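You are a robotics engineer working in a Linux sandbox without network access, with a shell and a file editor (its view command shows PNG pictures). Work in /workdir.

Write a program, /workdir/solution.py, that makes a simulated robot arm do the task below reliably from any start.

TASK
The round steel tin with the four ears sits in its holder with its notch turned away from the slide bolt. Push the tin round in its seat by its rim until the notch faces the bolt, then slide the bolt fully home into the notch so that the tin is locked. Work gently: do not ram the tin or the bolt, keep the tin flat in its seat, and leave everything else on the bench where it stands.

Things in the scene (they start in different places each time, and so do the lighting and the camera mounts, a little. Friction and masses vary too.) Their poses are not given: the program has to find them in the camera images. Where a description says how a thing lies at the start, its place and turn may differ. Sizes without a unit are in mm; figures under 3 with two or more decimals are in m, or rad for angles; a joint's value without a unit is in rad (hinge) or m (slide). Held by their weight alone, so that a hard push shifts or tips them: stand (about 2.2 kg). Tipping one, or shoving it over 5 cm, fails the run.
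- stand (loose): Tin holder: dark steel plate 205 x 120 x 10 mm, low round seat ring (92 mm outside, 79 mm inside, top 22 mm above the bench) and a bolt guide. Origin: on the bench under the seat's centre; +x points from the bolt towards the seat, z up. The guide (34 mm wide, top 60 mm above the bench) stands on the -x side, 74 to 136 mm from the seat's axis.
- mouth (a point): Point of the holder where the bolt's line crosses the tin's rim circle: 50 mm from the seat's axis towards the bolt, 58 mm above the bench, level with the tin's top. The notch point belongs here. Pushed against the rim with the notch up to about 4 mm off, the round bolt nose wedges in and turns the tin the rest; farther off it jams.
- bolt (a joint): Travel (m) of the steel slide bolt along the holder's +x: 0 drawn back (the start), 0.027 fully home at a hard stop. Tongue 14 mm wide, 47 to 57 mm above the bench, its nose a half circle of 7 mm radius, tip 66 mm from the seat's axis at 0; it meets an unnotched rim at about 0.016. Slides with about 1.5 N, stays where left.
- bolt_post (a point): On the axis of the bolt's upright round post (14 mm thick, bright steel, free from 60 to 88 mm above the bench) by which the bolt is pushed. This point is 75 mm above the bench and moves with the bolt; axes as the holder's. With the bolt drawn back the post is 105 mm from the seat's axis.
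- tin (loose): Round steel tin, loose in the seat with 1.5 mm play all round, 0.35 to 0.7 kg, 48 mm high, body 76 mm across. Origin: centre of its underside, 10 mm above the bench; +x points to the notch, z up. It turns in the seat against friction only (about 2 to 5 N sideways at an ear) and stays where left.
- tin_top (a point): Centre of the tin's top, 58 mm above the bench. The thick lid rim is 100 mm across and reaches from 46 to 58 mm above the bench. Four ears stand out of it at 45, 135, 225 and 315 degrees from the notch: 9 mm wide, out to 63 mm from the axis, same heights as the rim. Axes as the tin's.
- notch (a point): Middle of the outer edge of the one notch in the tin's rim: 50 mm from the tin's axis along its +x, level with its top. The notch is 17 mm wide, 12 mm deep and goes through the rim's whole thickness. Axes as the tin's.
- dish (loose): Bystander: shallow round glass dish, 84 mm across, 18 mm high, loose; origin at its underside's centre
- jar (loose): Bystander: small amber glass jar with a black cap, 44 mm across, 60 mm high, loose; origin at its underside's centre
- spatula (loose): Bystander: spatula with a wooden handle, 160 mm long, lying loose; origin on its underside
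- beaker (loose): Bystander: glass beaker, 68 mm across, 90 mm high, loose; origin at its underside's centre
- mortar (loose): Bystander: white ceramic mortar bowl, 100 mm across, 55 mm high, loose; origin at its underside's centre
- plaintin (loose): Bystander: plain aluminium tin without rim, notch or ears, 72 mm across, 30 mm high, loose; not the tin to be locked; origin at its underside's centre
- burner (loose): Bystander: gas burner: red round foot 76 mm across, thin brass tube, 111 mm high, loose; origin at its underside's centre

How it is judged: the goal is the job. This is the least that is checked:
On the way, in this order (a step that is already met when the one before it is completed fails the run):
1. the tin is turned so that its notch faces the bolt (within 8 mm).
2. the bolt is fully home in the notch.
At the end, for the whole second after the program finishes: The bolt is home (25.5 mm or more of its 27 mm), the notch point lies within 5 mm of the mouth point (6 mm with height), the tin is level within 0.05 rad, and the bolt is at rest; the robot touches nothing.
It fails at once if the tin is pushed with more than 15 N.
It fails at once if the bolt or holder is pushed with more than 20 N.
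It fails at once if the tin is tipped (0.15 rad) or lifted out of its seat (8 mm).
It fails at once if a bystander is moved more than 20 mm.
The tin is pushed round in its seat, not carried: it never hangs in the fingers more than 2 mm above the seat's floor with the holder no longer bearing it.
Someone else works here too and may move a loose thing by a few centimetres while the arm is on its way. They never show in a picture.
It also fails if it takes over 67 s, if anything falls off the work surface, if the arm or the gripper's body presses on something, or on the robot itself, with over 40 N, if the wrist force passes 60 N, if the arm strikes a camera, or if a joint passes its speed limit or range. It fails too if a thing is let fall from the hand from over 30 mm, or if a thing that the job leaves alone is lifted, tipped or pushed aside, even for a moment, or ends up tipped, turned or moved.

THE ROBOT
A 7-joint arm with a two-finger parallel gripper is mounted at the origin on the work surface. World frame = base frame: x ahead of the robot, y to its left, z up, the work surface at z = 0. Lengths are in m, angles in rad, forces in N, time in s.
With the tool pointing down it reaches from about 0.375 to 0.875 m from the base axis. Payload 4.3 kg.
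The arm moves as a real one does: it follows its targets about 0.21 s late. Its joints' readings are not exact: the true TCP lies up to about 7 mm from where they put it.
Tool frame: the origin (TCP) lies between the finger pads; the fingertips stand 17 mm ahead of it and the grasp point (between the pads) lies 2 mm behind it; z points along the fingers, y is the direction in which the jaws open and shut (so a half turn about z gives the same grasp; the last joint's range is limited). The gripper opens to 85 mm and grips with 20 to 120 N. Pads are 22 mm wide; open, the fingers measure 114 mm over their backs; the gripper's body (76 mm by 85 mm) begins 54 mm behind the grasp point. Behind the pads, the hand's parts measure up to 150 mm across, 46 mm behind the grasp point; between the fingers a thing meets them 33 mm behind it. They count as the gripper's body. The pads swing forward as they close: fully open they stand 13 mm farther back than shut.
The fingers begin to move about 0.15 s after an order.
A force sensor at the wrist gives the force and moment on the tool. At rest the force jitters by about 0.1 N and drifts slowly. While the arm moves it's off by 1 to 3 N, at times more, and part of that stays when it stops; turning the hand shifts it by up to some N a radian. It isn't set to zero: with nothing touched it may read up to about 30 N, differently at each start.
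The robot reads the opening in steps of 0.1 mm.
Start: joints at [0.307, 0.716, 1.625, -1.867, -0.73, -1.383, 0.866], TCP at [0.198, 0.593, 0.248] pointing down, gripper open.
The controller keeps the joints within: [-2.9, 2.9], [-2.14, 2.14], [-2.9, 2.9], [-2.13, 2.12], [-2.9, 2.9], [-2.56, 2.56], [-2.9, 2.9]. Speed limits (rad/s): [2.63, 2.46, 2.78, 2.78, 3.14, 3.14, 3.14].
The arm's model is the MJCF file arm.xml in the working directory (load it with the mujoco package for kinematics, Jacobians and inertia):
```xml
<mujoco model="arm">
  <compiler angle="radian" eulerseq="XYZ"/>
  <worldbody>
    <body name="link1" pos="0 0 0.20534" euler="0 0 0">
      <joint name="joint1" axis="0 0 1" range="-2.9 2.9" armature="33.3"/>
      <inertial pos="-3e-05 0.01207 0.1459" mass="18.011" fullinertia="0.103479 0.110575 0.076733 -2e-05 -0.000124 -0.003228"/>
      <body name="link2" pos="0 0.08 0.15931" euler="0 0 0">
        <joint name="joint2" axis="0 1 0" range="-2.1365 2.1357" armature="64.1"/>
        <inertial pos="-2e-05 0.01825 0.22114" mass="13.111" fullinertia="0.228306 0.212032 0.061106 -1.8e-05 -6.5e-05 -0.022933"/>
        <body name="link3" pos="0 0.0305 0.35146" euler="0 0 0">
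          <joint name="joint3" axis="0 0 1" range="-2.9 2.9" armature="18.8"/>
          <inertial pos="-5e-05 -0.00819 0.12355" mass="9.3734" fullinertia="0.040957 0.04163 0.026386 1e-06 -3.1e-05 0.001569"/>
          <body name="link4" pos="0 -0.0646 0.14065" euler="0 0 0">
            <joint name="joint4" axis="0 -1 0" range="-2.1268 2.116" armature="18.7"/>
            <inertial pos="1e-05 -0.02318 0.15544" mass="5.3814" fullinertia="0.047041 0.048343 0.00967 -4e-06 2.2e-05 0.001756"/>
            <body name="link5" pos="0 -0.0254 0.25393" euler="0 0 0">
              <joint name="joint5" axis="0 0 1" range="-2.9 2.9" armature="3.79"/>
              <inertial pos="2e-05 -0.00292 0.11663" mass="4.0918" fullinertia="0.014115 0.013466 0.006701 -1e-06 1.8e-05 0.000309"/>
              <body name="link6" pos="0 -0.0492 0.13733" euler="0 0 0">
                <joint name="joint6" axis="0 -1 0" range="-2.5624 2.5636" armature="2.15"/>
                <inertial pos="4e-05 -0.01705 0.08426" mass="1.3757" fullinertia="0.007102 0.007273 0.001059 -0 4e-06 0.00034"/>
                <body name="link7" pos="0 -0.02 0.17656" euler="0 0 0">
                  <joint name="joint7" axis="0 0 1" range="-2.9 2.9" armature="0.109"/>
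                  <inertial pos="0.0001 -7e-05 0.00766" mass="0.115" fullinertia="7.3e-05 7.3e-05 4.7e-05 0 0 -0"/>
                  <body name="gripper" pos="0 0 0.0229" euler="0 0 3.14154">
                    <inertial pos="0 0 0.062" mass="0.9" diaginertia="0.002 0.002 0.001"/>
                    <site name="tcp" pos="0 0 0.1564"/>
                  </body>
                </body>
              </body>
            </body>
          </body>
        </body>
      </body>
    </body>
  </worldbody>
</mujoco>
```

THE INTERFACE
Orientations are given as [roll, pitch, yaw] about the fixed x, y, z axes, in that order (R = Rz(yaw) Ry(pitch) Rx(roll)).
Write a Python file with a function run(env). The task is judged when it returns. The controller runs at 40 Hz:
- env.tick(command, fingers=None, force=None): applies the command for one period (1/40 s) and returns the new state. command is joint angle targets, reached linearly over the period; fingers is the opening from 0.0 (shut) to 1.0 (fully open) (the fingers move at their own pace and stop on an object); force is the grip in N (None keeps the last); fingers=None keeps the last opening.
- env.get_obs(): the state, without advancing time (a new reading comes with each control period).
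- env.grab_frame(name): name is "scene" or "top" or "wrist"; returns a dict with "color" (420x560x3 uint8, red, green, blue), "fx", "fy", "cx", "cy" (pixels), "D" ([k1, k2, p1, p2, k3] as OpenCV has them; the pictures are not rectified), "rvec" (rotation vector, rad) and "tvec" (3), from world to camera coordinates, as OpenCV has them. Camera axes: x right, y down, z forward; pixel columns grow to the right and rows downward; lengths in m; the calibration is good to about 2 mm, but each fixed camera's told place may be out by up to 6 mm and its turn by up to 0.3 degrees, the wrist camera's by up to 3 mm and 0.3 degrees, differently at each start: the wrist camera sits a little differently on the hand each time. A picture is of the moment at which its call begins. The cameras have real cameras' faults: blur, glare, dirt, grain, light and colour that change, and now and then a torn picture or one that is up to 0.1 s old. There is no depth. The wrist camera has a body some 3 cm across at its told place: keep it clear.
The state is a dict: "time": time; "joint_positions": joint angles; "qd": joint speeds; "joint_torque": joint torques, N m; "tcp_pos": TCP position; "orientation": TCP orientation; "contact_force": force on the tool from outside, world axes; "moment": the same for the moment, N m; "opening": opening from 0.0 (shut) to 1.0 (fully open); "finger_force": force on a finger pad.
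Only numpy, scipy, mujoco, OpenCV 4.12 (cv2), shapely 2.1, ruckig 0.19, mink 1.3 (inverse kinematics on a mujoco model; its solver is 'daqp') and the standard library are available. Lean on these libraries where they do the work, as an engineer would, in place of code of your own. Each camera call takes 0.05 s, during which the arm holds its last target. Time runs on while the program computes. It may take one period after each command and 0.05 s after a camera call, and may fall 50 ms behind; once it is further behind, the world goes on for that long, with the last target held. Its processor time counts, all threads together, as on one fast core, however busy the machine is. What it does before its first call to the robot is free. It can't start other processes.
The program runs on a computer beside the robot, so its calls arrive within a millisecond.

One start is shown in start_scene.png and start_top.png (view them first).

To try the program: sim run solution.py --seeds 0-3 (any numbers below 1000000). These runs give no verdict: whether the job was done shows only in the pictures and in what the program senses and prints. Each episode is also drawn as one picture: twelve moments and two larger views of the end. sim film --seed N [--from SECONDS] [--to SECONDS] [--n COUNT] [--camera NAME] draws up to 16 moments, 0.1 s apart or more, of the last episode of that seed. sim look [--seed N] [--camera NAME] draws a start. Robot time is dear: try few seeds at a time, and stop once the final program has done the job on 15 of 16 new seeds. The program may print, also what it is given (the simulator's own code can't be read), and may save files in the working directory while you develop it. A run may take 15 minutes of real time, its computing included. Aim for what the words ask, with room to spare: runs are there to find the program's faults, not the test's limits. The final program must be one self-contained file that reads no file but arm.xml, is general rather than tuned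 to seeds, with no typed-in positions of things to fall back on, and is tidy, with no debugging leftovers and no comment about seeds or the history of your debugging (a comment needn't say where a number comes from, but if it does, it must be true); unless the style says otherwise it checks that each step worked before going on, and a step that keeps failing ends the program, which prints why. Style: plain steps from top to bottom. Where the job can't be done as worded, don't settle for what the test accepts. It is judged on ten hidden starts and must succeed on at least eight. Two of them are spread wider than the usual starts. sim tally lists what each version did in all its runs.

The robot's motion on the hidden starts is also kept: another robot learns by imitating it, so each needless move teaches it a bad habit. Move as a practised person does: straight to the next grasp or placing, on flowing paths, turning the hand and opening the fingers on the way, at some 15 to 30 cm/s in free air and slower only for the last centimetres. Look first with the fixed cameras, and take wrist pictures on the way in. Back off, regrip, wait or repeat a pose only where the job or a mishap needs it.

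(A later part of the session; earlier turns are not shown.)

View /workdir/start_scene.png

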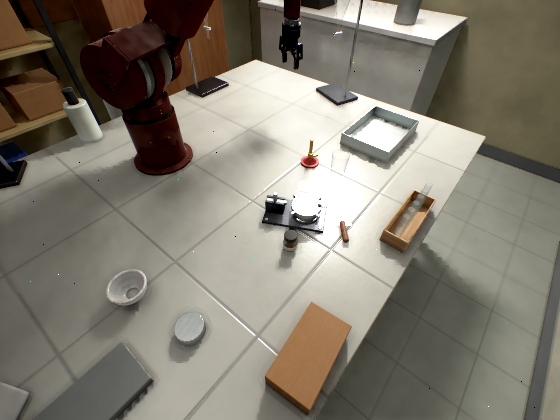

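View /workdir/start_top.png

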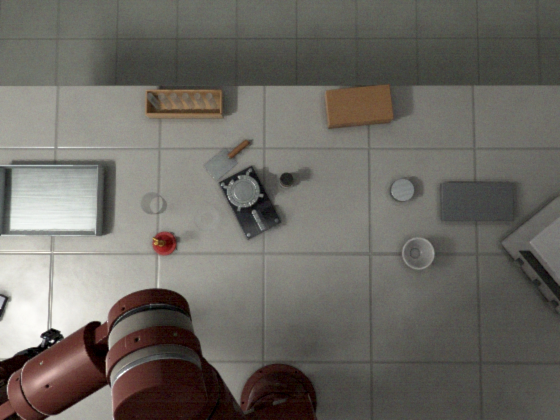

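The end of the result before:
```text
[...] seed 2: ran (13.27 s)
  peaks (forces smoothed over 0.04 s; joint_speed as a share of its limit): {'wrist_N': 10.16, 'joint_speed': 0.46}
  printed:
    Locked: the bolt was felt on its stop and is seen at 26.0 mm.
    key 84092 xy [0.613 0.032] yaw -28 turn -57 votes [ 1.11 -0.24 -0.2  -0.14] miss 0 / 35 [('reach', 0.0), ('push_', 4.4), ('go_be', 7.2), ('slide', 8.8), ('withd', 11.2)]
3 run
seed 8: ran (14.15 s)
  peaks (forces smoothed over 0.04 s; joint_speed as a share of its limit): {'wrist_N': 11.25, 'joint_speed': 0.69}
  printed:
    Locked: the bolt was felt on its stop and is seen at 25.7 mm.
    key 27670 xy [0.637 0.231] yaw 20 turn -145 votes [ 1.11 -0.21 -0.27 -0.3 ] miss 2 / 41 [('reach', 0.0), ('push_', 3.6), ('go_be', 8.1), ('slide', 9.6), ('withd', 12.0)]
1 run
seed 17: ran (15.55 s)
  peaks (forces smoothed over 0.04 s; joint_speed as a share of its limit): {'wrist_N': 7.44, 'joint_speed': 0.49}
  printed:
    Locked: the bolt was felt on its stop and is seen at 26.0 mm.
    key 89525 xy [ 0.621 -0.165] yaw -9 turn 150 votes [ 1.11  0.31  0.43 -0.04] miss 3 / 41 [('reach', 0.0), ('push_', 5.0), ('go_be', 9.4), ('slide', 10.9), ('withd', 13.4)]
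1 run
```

```bash
cd /workdir; python show.py 27670; cp m.png ma.png; cp m0.png ma0.png; python show.py 76148; ls -t pics | head -5; cp pics/$(ls -t pics | head -1) f.png
```

View /workdir/m0.png

View /workdir/ma.png

View /workdir/f.png

```text
top [637.  231.5   0.   19.8   0.4   0.6 -15.    0. ] shift [895.8   1.6  -3.3   0. ]
1.75 reach 0 q0.00 [639.  232.8   1.2  19.2   0.    0.  -15.    0. ] turn -145.8 cpu 24 tcp [-107.6  229.3] r 253.3 [ 1.1 -0.2 -0.3 -0.3]
1.95 reach 0 q0.34 [641.1 231.1  -3.   23.1  -0.2  -0.3 -20.7  -4.4] turn -136.5 cpu 24 tcp [-62.  193.5] r 203.3 [ 1.1 -0.2 -0.3 -0.3]
2.15 reach 1 q0.92 [638.6 229.1  -3.7  19.6   1.2   0.4 -15.1   0.6] turn -145.3 cpu 8 tcp [-33.6 148.6] r 152.7 [ 1.1 -0.2 -0.3 -0.3]
2.35 reach 1 q0.92 [638.  228.1  -3.5  19.8   0.9   0.5 -15.    0.5] turn -145.1 cpu 4 tcp [  0.2 106.1] r 106.0 [ 1.1 -0.3 -0.3 -0.4]
2.55 reach 1 q0.87 [637.8 227.1  -3.7  19.8   0.4   0.9 -15.2  -0.4] turn -144.2 cpu 8 tcp [33.2 67.2] r 74.0 [ 1.1 -0.4 -0.4 -0.4]
2.75 reach 1 q0.80 [637.1 227.1  -3.   19.8   0.4   1.  -15.3  -0.6] turn -144.0 cpu 4 tcp [55. 45.] r 70.0 [ 1.5 -0.5 -0.5 -0.6]
2.95 reach 1 q0.75 [636.6 226.9  -2.7  19.8   0.6   1.3 -15.3  -0.6] turn -143.8 cpu 7 tcp [60.4 38.2] r 70.1 [ 1.9 -0.6 -0.6 -0.7]
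3.15 reach 1 q0.70 [636.3 226.6  -2.5  19.8   0.6   1.5 -15.2  -0.6] turn -143.6 cpu 8 tcp [61.4 37.1] r 70.1 [ 2.2 -0.6 -0.6 -0.8]
3.35 reach 1 q0.69 [637.2 227.   -2.1  19.8  -0.3   1.3 -15.5  -0.6] turn -143.2 cpu 8 tcp [57.2 38.1] r 67.9 [ 2.6 -0.7 -0.7 -0.9]
3.55 reach 1 q0.69 [637.3 227.   -2.2  19.9  -0.4   1.3 -15.6  -0.6] turn -143.0 cpu 8 tcp [58.9 38.2] r 69.4 [ 2.6 -0.8 -0.8 -1. ]
3.80 push_ 1 q0.60 [636.8 226.8  -2.2  20.   -0.    1.6 -15.2  -0.6] turn -143.2 cpu 6 tcp [58.4 39.4] r 69.3 
4.05 push_ 1 q0.51 [637.1 226.9  -2.1  19.9  -0.4   1.4 -15.   -0.6] turn -143.4 cpu 23 tcp [56.6 38.4] r 67.5 
4.30 push_ 1 q0.66 [637.2 227.1  -2.2  19.9  -0.6   1.3 -15.   -0.6] turn -143.5 cpu 8 tcp [56.8 33.4] r 65.2 
4.55 push_ 1 q0.63 [636.6 227.1  -2.3  19.8   0.3   1.3 -16.1  -0.6] turn -142.8 cpu 8 tcp [62.7 27.3] r 67.4 
4.80 push_ 1 q0.84 [636.2 227.2  -2.3  19.7   0.9   0.4 -21.7  -0.6] turn -138.6 cpu 8 tcp [64.8 19.9] r 66.9 
5.05 push_ 1 q0.80 [636.7 226.4  -2.6  20.8  -0.2   1.2 -34.   -0.6] turn -124.0 cpu 7 tcp [66.9  6.2] r 66.8 
5.30 push_ 1 q0.82 [636.9 226.7  -2.8  20.8   0.2   1.2 -47.7  -0.6] turn -110.3 cpu 8 tcp [66.5 -9.7] r 66.8 
5.55 push_ 1 q0.79 [636.8 226.6  -2.7  20.1   0.3   1.6 -61.8  -0.6] turn -96.6 cpu 9 tcp [ 63.  -24.9] r 67.5 
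5.80 push_ 1 q0.79 [637.  226.9  -2.7  19.8  -0.5   1.6 -74.7  -0.6] turn -83.6 cpu 4 tcp [ 55.  -37.5] r 67.4 
6.05 push_ 1 q0.87 [637.4 226.9  -2.5  20.   -0.5   1.9 -87.3  -0.6] turn -70.6 cpu 4 tcp [ 45.5 -48.7] r 67.9 
6.30 push_ 1 q0.69 [637.3 228.5  -2.6  19.7  -0.6   0.5 -99.5  -0.6] turn -60.1 cpu 7 tcp [ 33.4 -58.3] r 67.9 
6.55 push_ 1 q0.96 [ 637.7  229.3   -3.1   19.8   -1.2    0.2 -112.3   -0.6] turn -47.2 cpu 8 tcp [ 18.7 -64.3] r 67.9 
6.80 push_ 1 q0.83 [ 638.   229.3   -2.8   20.3   -1.2    0.5 -125.1   -3.2] turn -33.5 cpu 4 tcp [  3.4 -66.9] r 67.9 
7.05 push_ 1 q0.84 [ 638.   229.6   -2.4   20.2   -0.8    0.9 -138.2   -2.7] turn -20.3 cpu 8 tcp [-11.4 -65.8] r 67.8 
7.30 push_ 1 q0.84 [ 638.2  229.6   -2.1   20.1   -0.6    1.1 -149.6   -4.3] turn -9.0 cpu 7 tcp [-23.5 -62.3] r 67.6 
7.55 push_ 1 q0.86 [ 638.2  229.9   -1.9   19.8   -0.3    1.  -154.3   -1.3] turn -4.7 cpu 7 tcp [-28.  -60.2] r 67.4 
7.80 push_ 1 q0.83 [ 638.1  229.9   -1.8   19.9   -0.2    0.8 -157.5   -0.1] turn -1.7 cpu 8 tcp [-31.1 -58.4] r 67.0 
8.05 push_ 1 q0.83 [ 638.1  229.8   -1.9   20.    -0.2    0.9 -158.7    0. ] turn -0.3 cpu 7 tcp [-32.4 -57.6] r 66.9 
8.93 go_be 1 q0.84 [ 639.1  228.7   -3.3   20.4   -1.1    1.5 -160.6    2.5] turn 3.1 cpu 8 tcp [-52.2 -62.2] r 82.3 
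9.12 go_be 1 q0.94 [ 639.9  229.    -2.6   20.4   -1.7    1.1 -160.6    1.5] turn 2.9 cpu 8 tcp [-89.2 -51.1] r 102.7 
9.32 go_be 1 q0.88 [ 639.5  229.1   -3.    20.2   -1.6    1.3 -160.6    0.7] turn 2.9 cpu 8 tcp [-120.7  -35.3] r 125.3 
9.53 go_be 1 q0.92 [ 639.5  229.    -3.1   20.1   -1.3    1.4 -160.5    0.2] turn 2.7 cpu 7 tcp [-131.4  -14.5] r 131.7 
9.72 slide 1 q0.96 [ 639.6  229.1   -3.2   20.2   -1.3    1.1 -160.6    0.1] turn 2.5 cpu 4 tcp [-128.    -2.8] r 127.3 
9.93 slide 1 q0.95 [ 639.5  229.1   -3.3   20.1   -1.2    1.2 -160.6    0.2] turn 2.5 cpu 8 tcp [-128.8    3.5] r 128.1 
10.12 slide 1 q0.96 [ 639.6  229.1   -3.1   20.1   -1.3    1.2 -160.6    0.1] turn 2.5 cpu 11 tcp [-129.7    0.3] r 128.9 
10.32 slide 1 q0.97 [ 639.6  228.9   -3.2   20.1   -1.2    1.1 -160.6    7.8] turn 2.5 cpu 8 tcp [-117.3   -1.7] r 116.6 
10.53 slide 1 q0.99 [ 639.6  228.9   -3.2   20.1   -1.3    1.1 -160.6   12.4] turn 2.5 cpu 7 tcp [-112.6   -1.5] r 111.9 
10.72 slide 1 q0.99 [ 639.7  228.8   -3.1   20.2   -1.2    1.  -160.7   16.2] turn 2.4 cpu 7 tcp [-108.7    0.7] r 107.9 
12.47 withd 1 q0.96 [ 639.9  228.9   -2.9   20.2   -1.3    0.9 -160.3   26.8] turn 2.0 cpu 8 tcp [-103.2    2.9] r 102.3 
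12.62 withd 1 q0.95 [ 639.8  228.7   -3.3   20.2   -1.2    1.  -160.4   25.7] turn 2.1 cpu 7 tcp [-114.     3.1] r 113.2 
12.78 withd 1 q0.90 [ 639.9  228.5   -3.4   20.1   -1.2    1.  -160.4   25.7] turn 2.0 cpu 8 tcp [-117.1    2.3] r 116.3 
top [565.9 -30.5   0.  -33.4   0.3   0.3  29.8   0. ] shift [916.4  -0.7  -4.7   0. ]
2.55 reach 0 q0.42 [564.4 -41.5   0.  -32.8   0.3   0.3  30.   -0.8] turn 117.6 cpu 24 tcp [-153.7  112.6] r 190.4 [ 1.1  0.  -0.2 -0.2]
2.75 reach 1 q0.86 [562.8 -42.1   0.2 -32.8   0.1   0.4  29.8  -0.4] turn 117.8 cpu 24 tcp [-102.6   89.5] r 135.8 [ 1.1  0.  -0.2 -0.2]
2.95 reach 1 q0.91 [561.4 -42.4   0.2 -32.9   0.6   0.9  30.2  -0.5] turn 118.1 cpu 8 tcp [-52.4  69. ] r 85.9 [ 1.5  0.  -0.2 -0.2]
3.15 reach 1 q0.90 [560.8 -42.8  -0.3 -32.9   0.2   1.4  30.2  -1.1] turn 118.4 cpu 8 tcp [-0.1 46.2] r 44.9 [ 1.8  0.  -0.3 -0.3]
3.35 reach 1 q0.94 [559.9 -42.5  -0.3 -32.9   0.1   1.4  30.   -1.2] turn 118.5 cpu 8 tcp [45.2 21.9] r 50.3 [ 2.2 -0.1 -0.4 -0.4]
3.55 reach 1 q0.90 [558.8 -41.8  -0.1 -32.8   0.8   1.2  30.1   0.5] turn 118.7 cpu 8 tcp [66.   2.1] r 66.0 [ 2.6 -0.2 -0.5 -0.5]
3.75 reach 1 q0.92 [558.7 -41.5  -0.1 -32.8   0.8   1.2  30.1  -0.1] turn 118.7 cpu 8 tcp [70.3 -0. ] r 70.2 [ 2.6 -0.3 -0.7 -0.6]
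3.95 reach 1 q0.91 [558.7 -41.1  -0.1 -32.6   0.7   1.2  30.   -0.1] turn 118.9 cpu 4 tcp [70.  -3.2] r 70.2 [ 2.6 -0.4 -0.8 -0.7]
4.15 reach 1 q0.95 [558.5 -40.7  -0.1 -32.6   0.9   1.1  30.   -0.1] turn 119.0 cpu 8 tcp [69.  -8.3] r 69.5 [ 2.6 -0.5 -0.9 -0.8]
4.35 reach 1 q0.95 [558.5 -40.4  -0.  -32.3   0.9   0.9  30.1  -0.1] turn 119.0 cpu 8 tcp [69.6 -8.6] r 70.0 [ 2.6 -0.6 -1.  -0.9]
4.55 reach 1 q0.94 [558.5 -40.5  -0.1 -32.3   0.9   1.   30.   -0.1] turn 119.2 cpu 8 tcp [70.6 -7.2] r 70.8 [ 2.6 -0.7 -1.2 -1. ]
4.80 push_ 1 q0.77 [558.4 -40.    0.  -32.3   1.    0.7  30.1  -0.1] turn 119.0 cpu 8 tcp [69.7 -8.8] r 69.9 
5.05 push_ 1 q0.77 [558.6 -40.   -0.  -32.3   0.8   0.7  30.1  -0.1] turn 118.9 cpu 7 tcp [67.6 -6.7] r 67.7 
5.30 push_ 1 q0.80 [558.5 -40.1   0.1 -32.3   0.7   1.3  31.   -0.1] turn 118.4 cpu 8 tcp [65.  -0.3] r 65.1 
5.55 push_ 1 q0.83 [558.6 -40.5  -0.  -32.3   1.4   1.8  34.9  -0.1] turn 115.4 cpu 8 tcp [67.6  9. ] r 67.8 
5.80 push_ 1 q0.60 [558.1 -40.5   0.3 -32.1   1.    1.9  43.5  -0.1] turn 106.9 cpu 8 tcp [65.5 18.4] r 67.6 
6.05 push_ 0 q0.37 [558.  -40.6   0.6 -31.9   0.8   1.4  56.2   4.9] turn 93.7 cpu 24 tcp [60.1 31.8] r 67.3 
6.30 push_ 0 q0.40 [559.9 -41.5   0.6 -33.1  -0.    1.3  70.2  -1.6] turn 78.0 cpu 20 tcp [49.7 46.1] r 67.7 
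6.55 push_ 1 q0.58 [559.2 -42.    0.9 -32.5  -0.1   1.3  83.3  -0.2] turn 65.5 cpu 24 tcp [39.  57.3] r 68.8 
6.80 push_ 0 q0.49 [560.3 -42.5   0.8 -33.   -1.4   0.7  96.5   0.4] turn 50.3 cpu 24 tcp [24.  62.8] r 68.0 
7.05 push_ 1 q0.64 [560.6 -42.7   0.5 -32.8  -0.7   1.2 108.5   1.1] turn 39.5 cpu 8 tcp [10.3 68. ] r 68.3 
7.30 push_ 1 q0.58 [561.4 -43.5   0.6 -33.   -0.6   1.9 121.4   0.7] turn 27.2 cpu 25 tcp [-5.6 69.5] r 68.4 
7.55 push_ 0 q0.42 [562.  -44.    0.7 -33.   -1.3   1.6 133.4  -0.1] turn 14.3 cpu 24 tcp [-20.5  66.6] r 68.5 
7.80 push_ 1 q0.61 [563.4 -43.7   0.6 -33.   -2.6   0.5 142.1  -2.4] turn 3.7 cpu 21 tcp [-29.4  61.9] r 68.4 
8.05 push_ 1 q0.61 [562.7 -43.3   0.4 -33.1  -1.7  -0.6 144.3  -1. ] turn 1.0 cpu 12 tcp [-31.5  59.5] r 68.1 
8.30 push_ 1 q0.66 [562.7 -43.4   0.3 -33.1  -1.5  -0.6 146.7  -2.2] turn -1.3 cpu 8 tcp [-33.3  57.9] r 67.5 
9.18 go_be 1 q0.82 [563.9 -43.8   0.2 -33.   -1.8   0.3 147.2  -2.1] turn -1.0 cpu 8 tcp [-56.7  68.9] r 88.7 
9.38 go_be 1 q0.87 [564.7 -43.7   0.7 -33.1  -2.1   0.7 147.3  -2. ] turn -1.1 cpu 7 tcp [-91.7  53.6] r 104.7 
9.57 go_be 1 q0.86 [564.5 -42.5  -0.6 -33.   -1.5   0.7 147.7  -1.1] turn -1.0 cpu 7 tcp [-121.8   31.6] r 124.3 
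9.78 go_be 1 q0.86 [564.3 -42.   -0.8 -33.   -1.4   0.4 147.6  -0.8] turn -1.2 cpu 7 tcp [-135.8   11. ] r 134.9 
9.97 slide 1 q0.88 [564.1 -41.9  -1.3 -33.   -1.4   0.4 147.8  -0.5] turn -1.4 cpu 7 tcp [-131.     2.1] r 129.6 
10.18 slide 1 q0.84 [564.  -42.   -0.9 -33.   -1.4   0.3 147.5  -0.5] turn -1.1 cpu 8 tcp [-127.2   -3.3] r 125.9 
10.38 slide 1 q0.84 [563.9 -41.9  -1.  -33.   -1.5   0.4 147.7   2.6] turn -1.2 cpu 8 tcp [-122.    -3.7] r 120.6 
10.57 slide 1 q0.85 [563.9 -42.1  -1.  -33.1  -1.5   0.7 147.8   8.1] turn -1.2 cpu 10 tcp [-116.5    0.9] r 114.9 
10.78 slide 1 q0.83 [564.  -42.1  -0.7 -33.   -1.6   0.7 147.9  12. ] turn -1.2 cpu 8 tcp [-112.7    0.2] r 111.0 
10.97 slide 1 q0.81 [564.4 -42.2   0.  -33.   -1.9   0.6 147.8  16.3] turn -1.3 cpu 8 tcp [-108.4   -0.3] r 106.4 
12.45 withd 1 q0.81 [564.6 -42.2   0.3 -32.9  -2.1   0.6 147.8  24.8] turn -1.5 cpu 6 tcp [-103.9    1.1] r 101.9 
12.60 withd 1 q0.92 [564.2 -42.1  -0.5 -32.9  -1.7   0.5 147.7  25.1] turn -1.2 cpu 8 tcp [-113.8   -1.3] r 112.1 
12.75 withd 1 q0.93 [564.3 -42.   -0.3 -32.8  -1.7   0.3 147.6  25.2] turn -1.2 cpu 8 tcp [-114.5   -0.6] r 112.9 
film_12_17.png
film_11_8.png
film_10_2.png
film_10_1.png
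film_10_0.png
```

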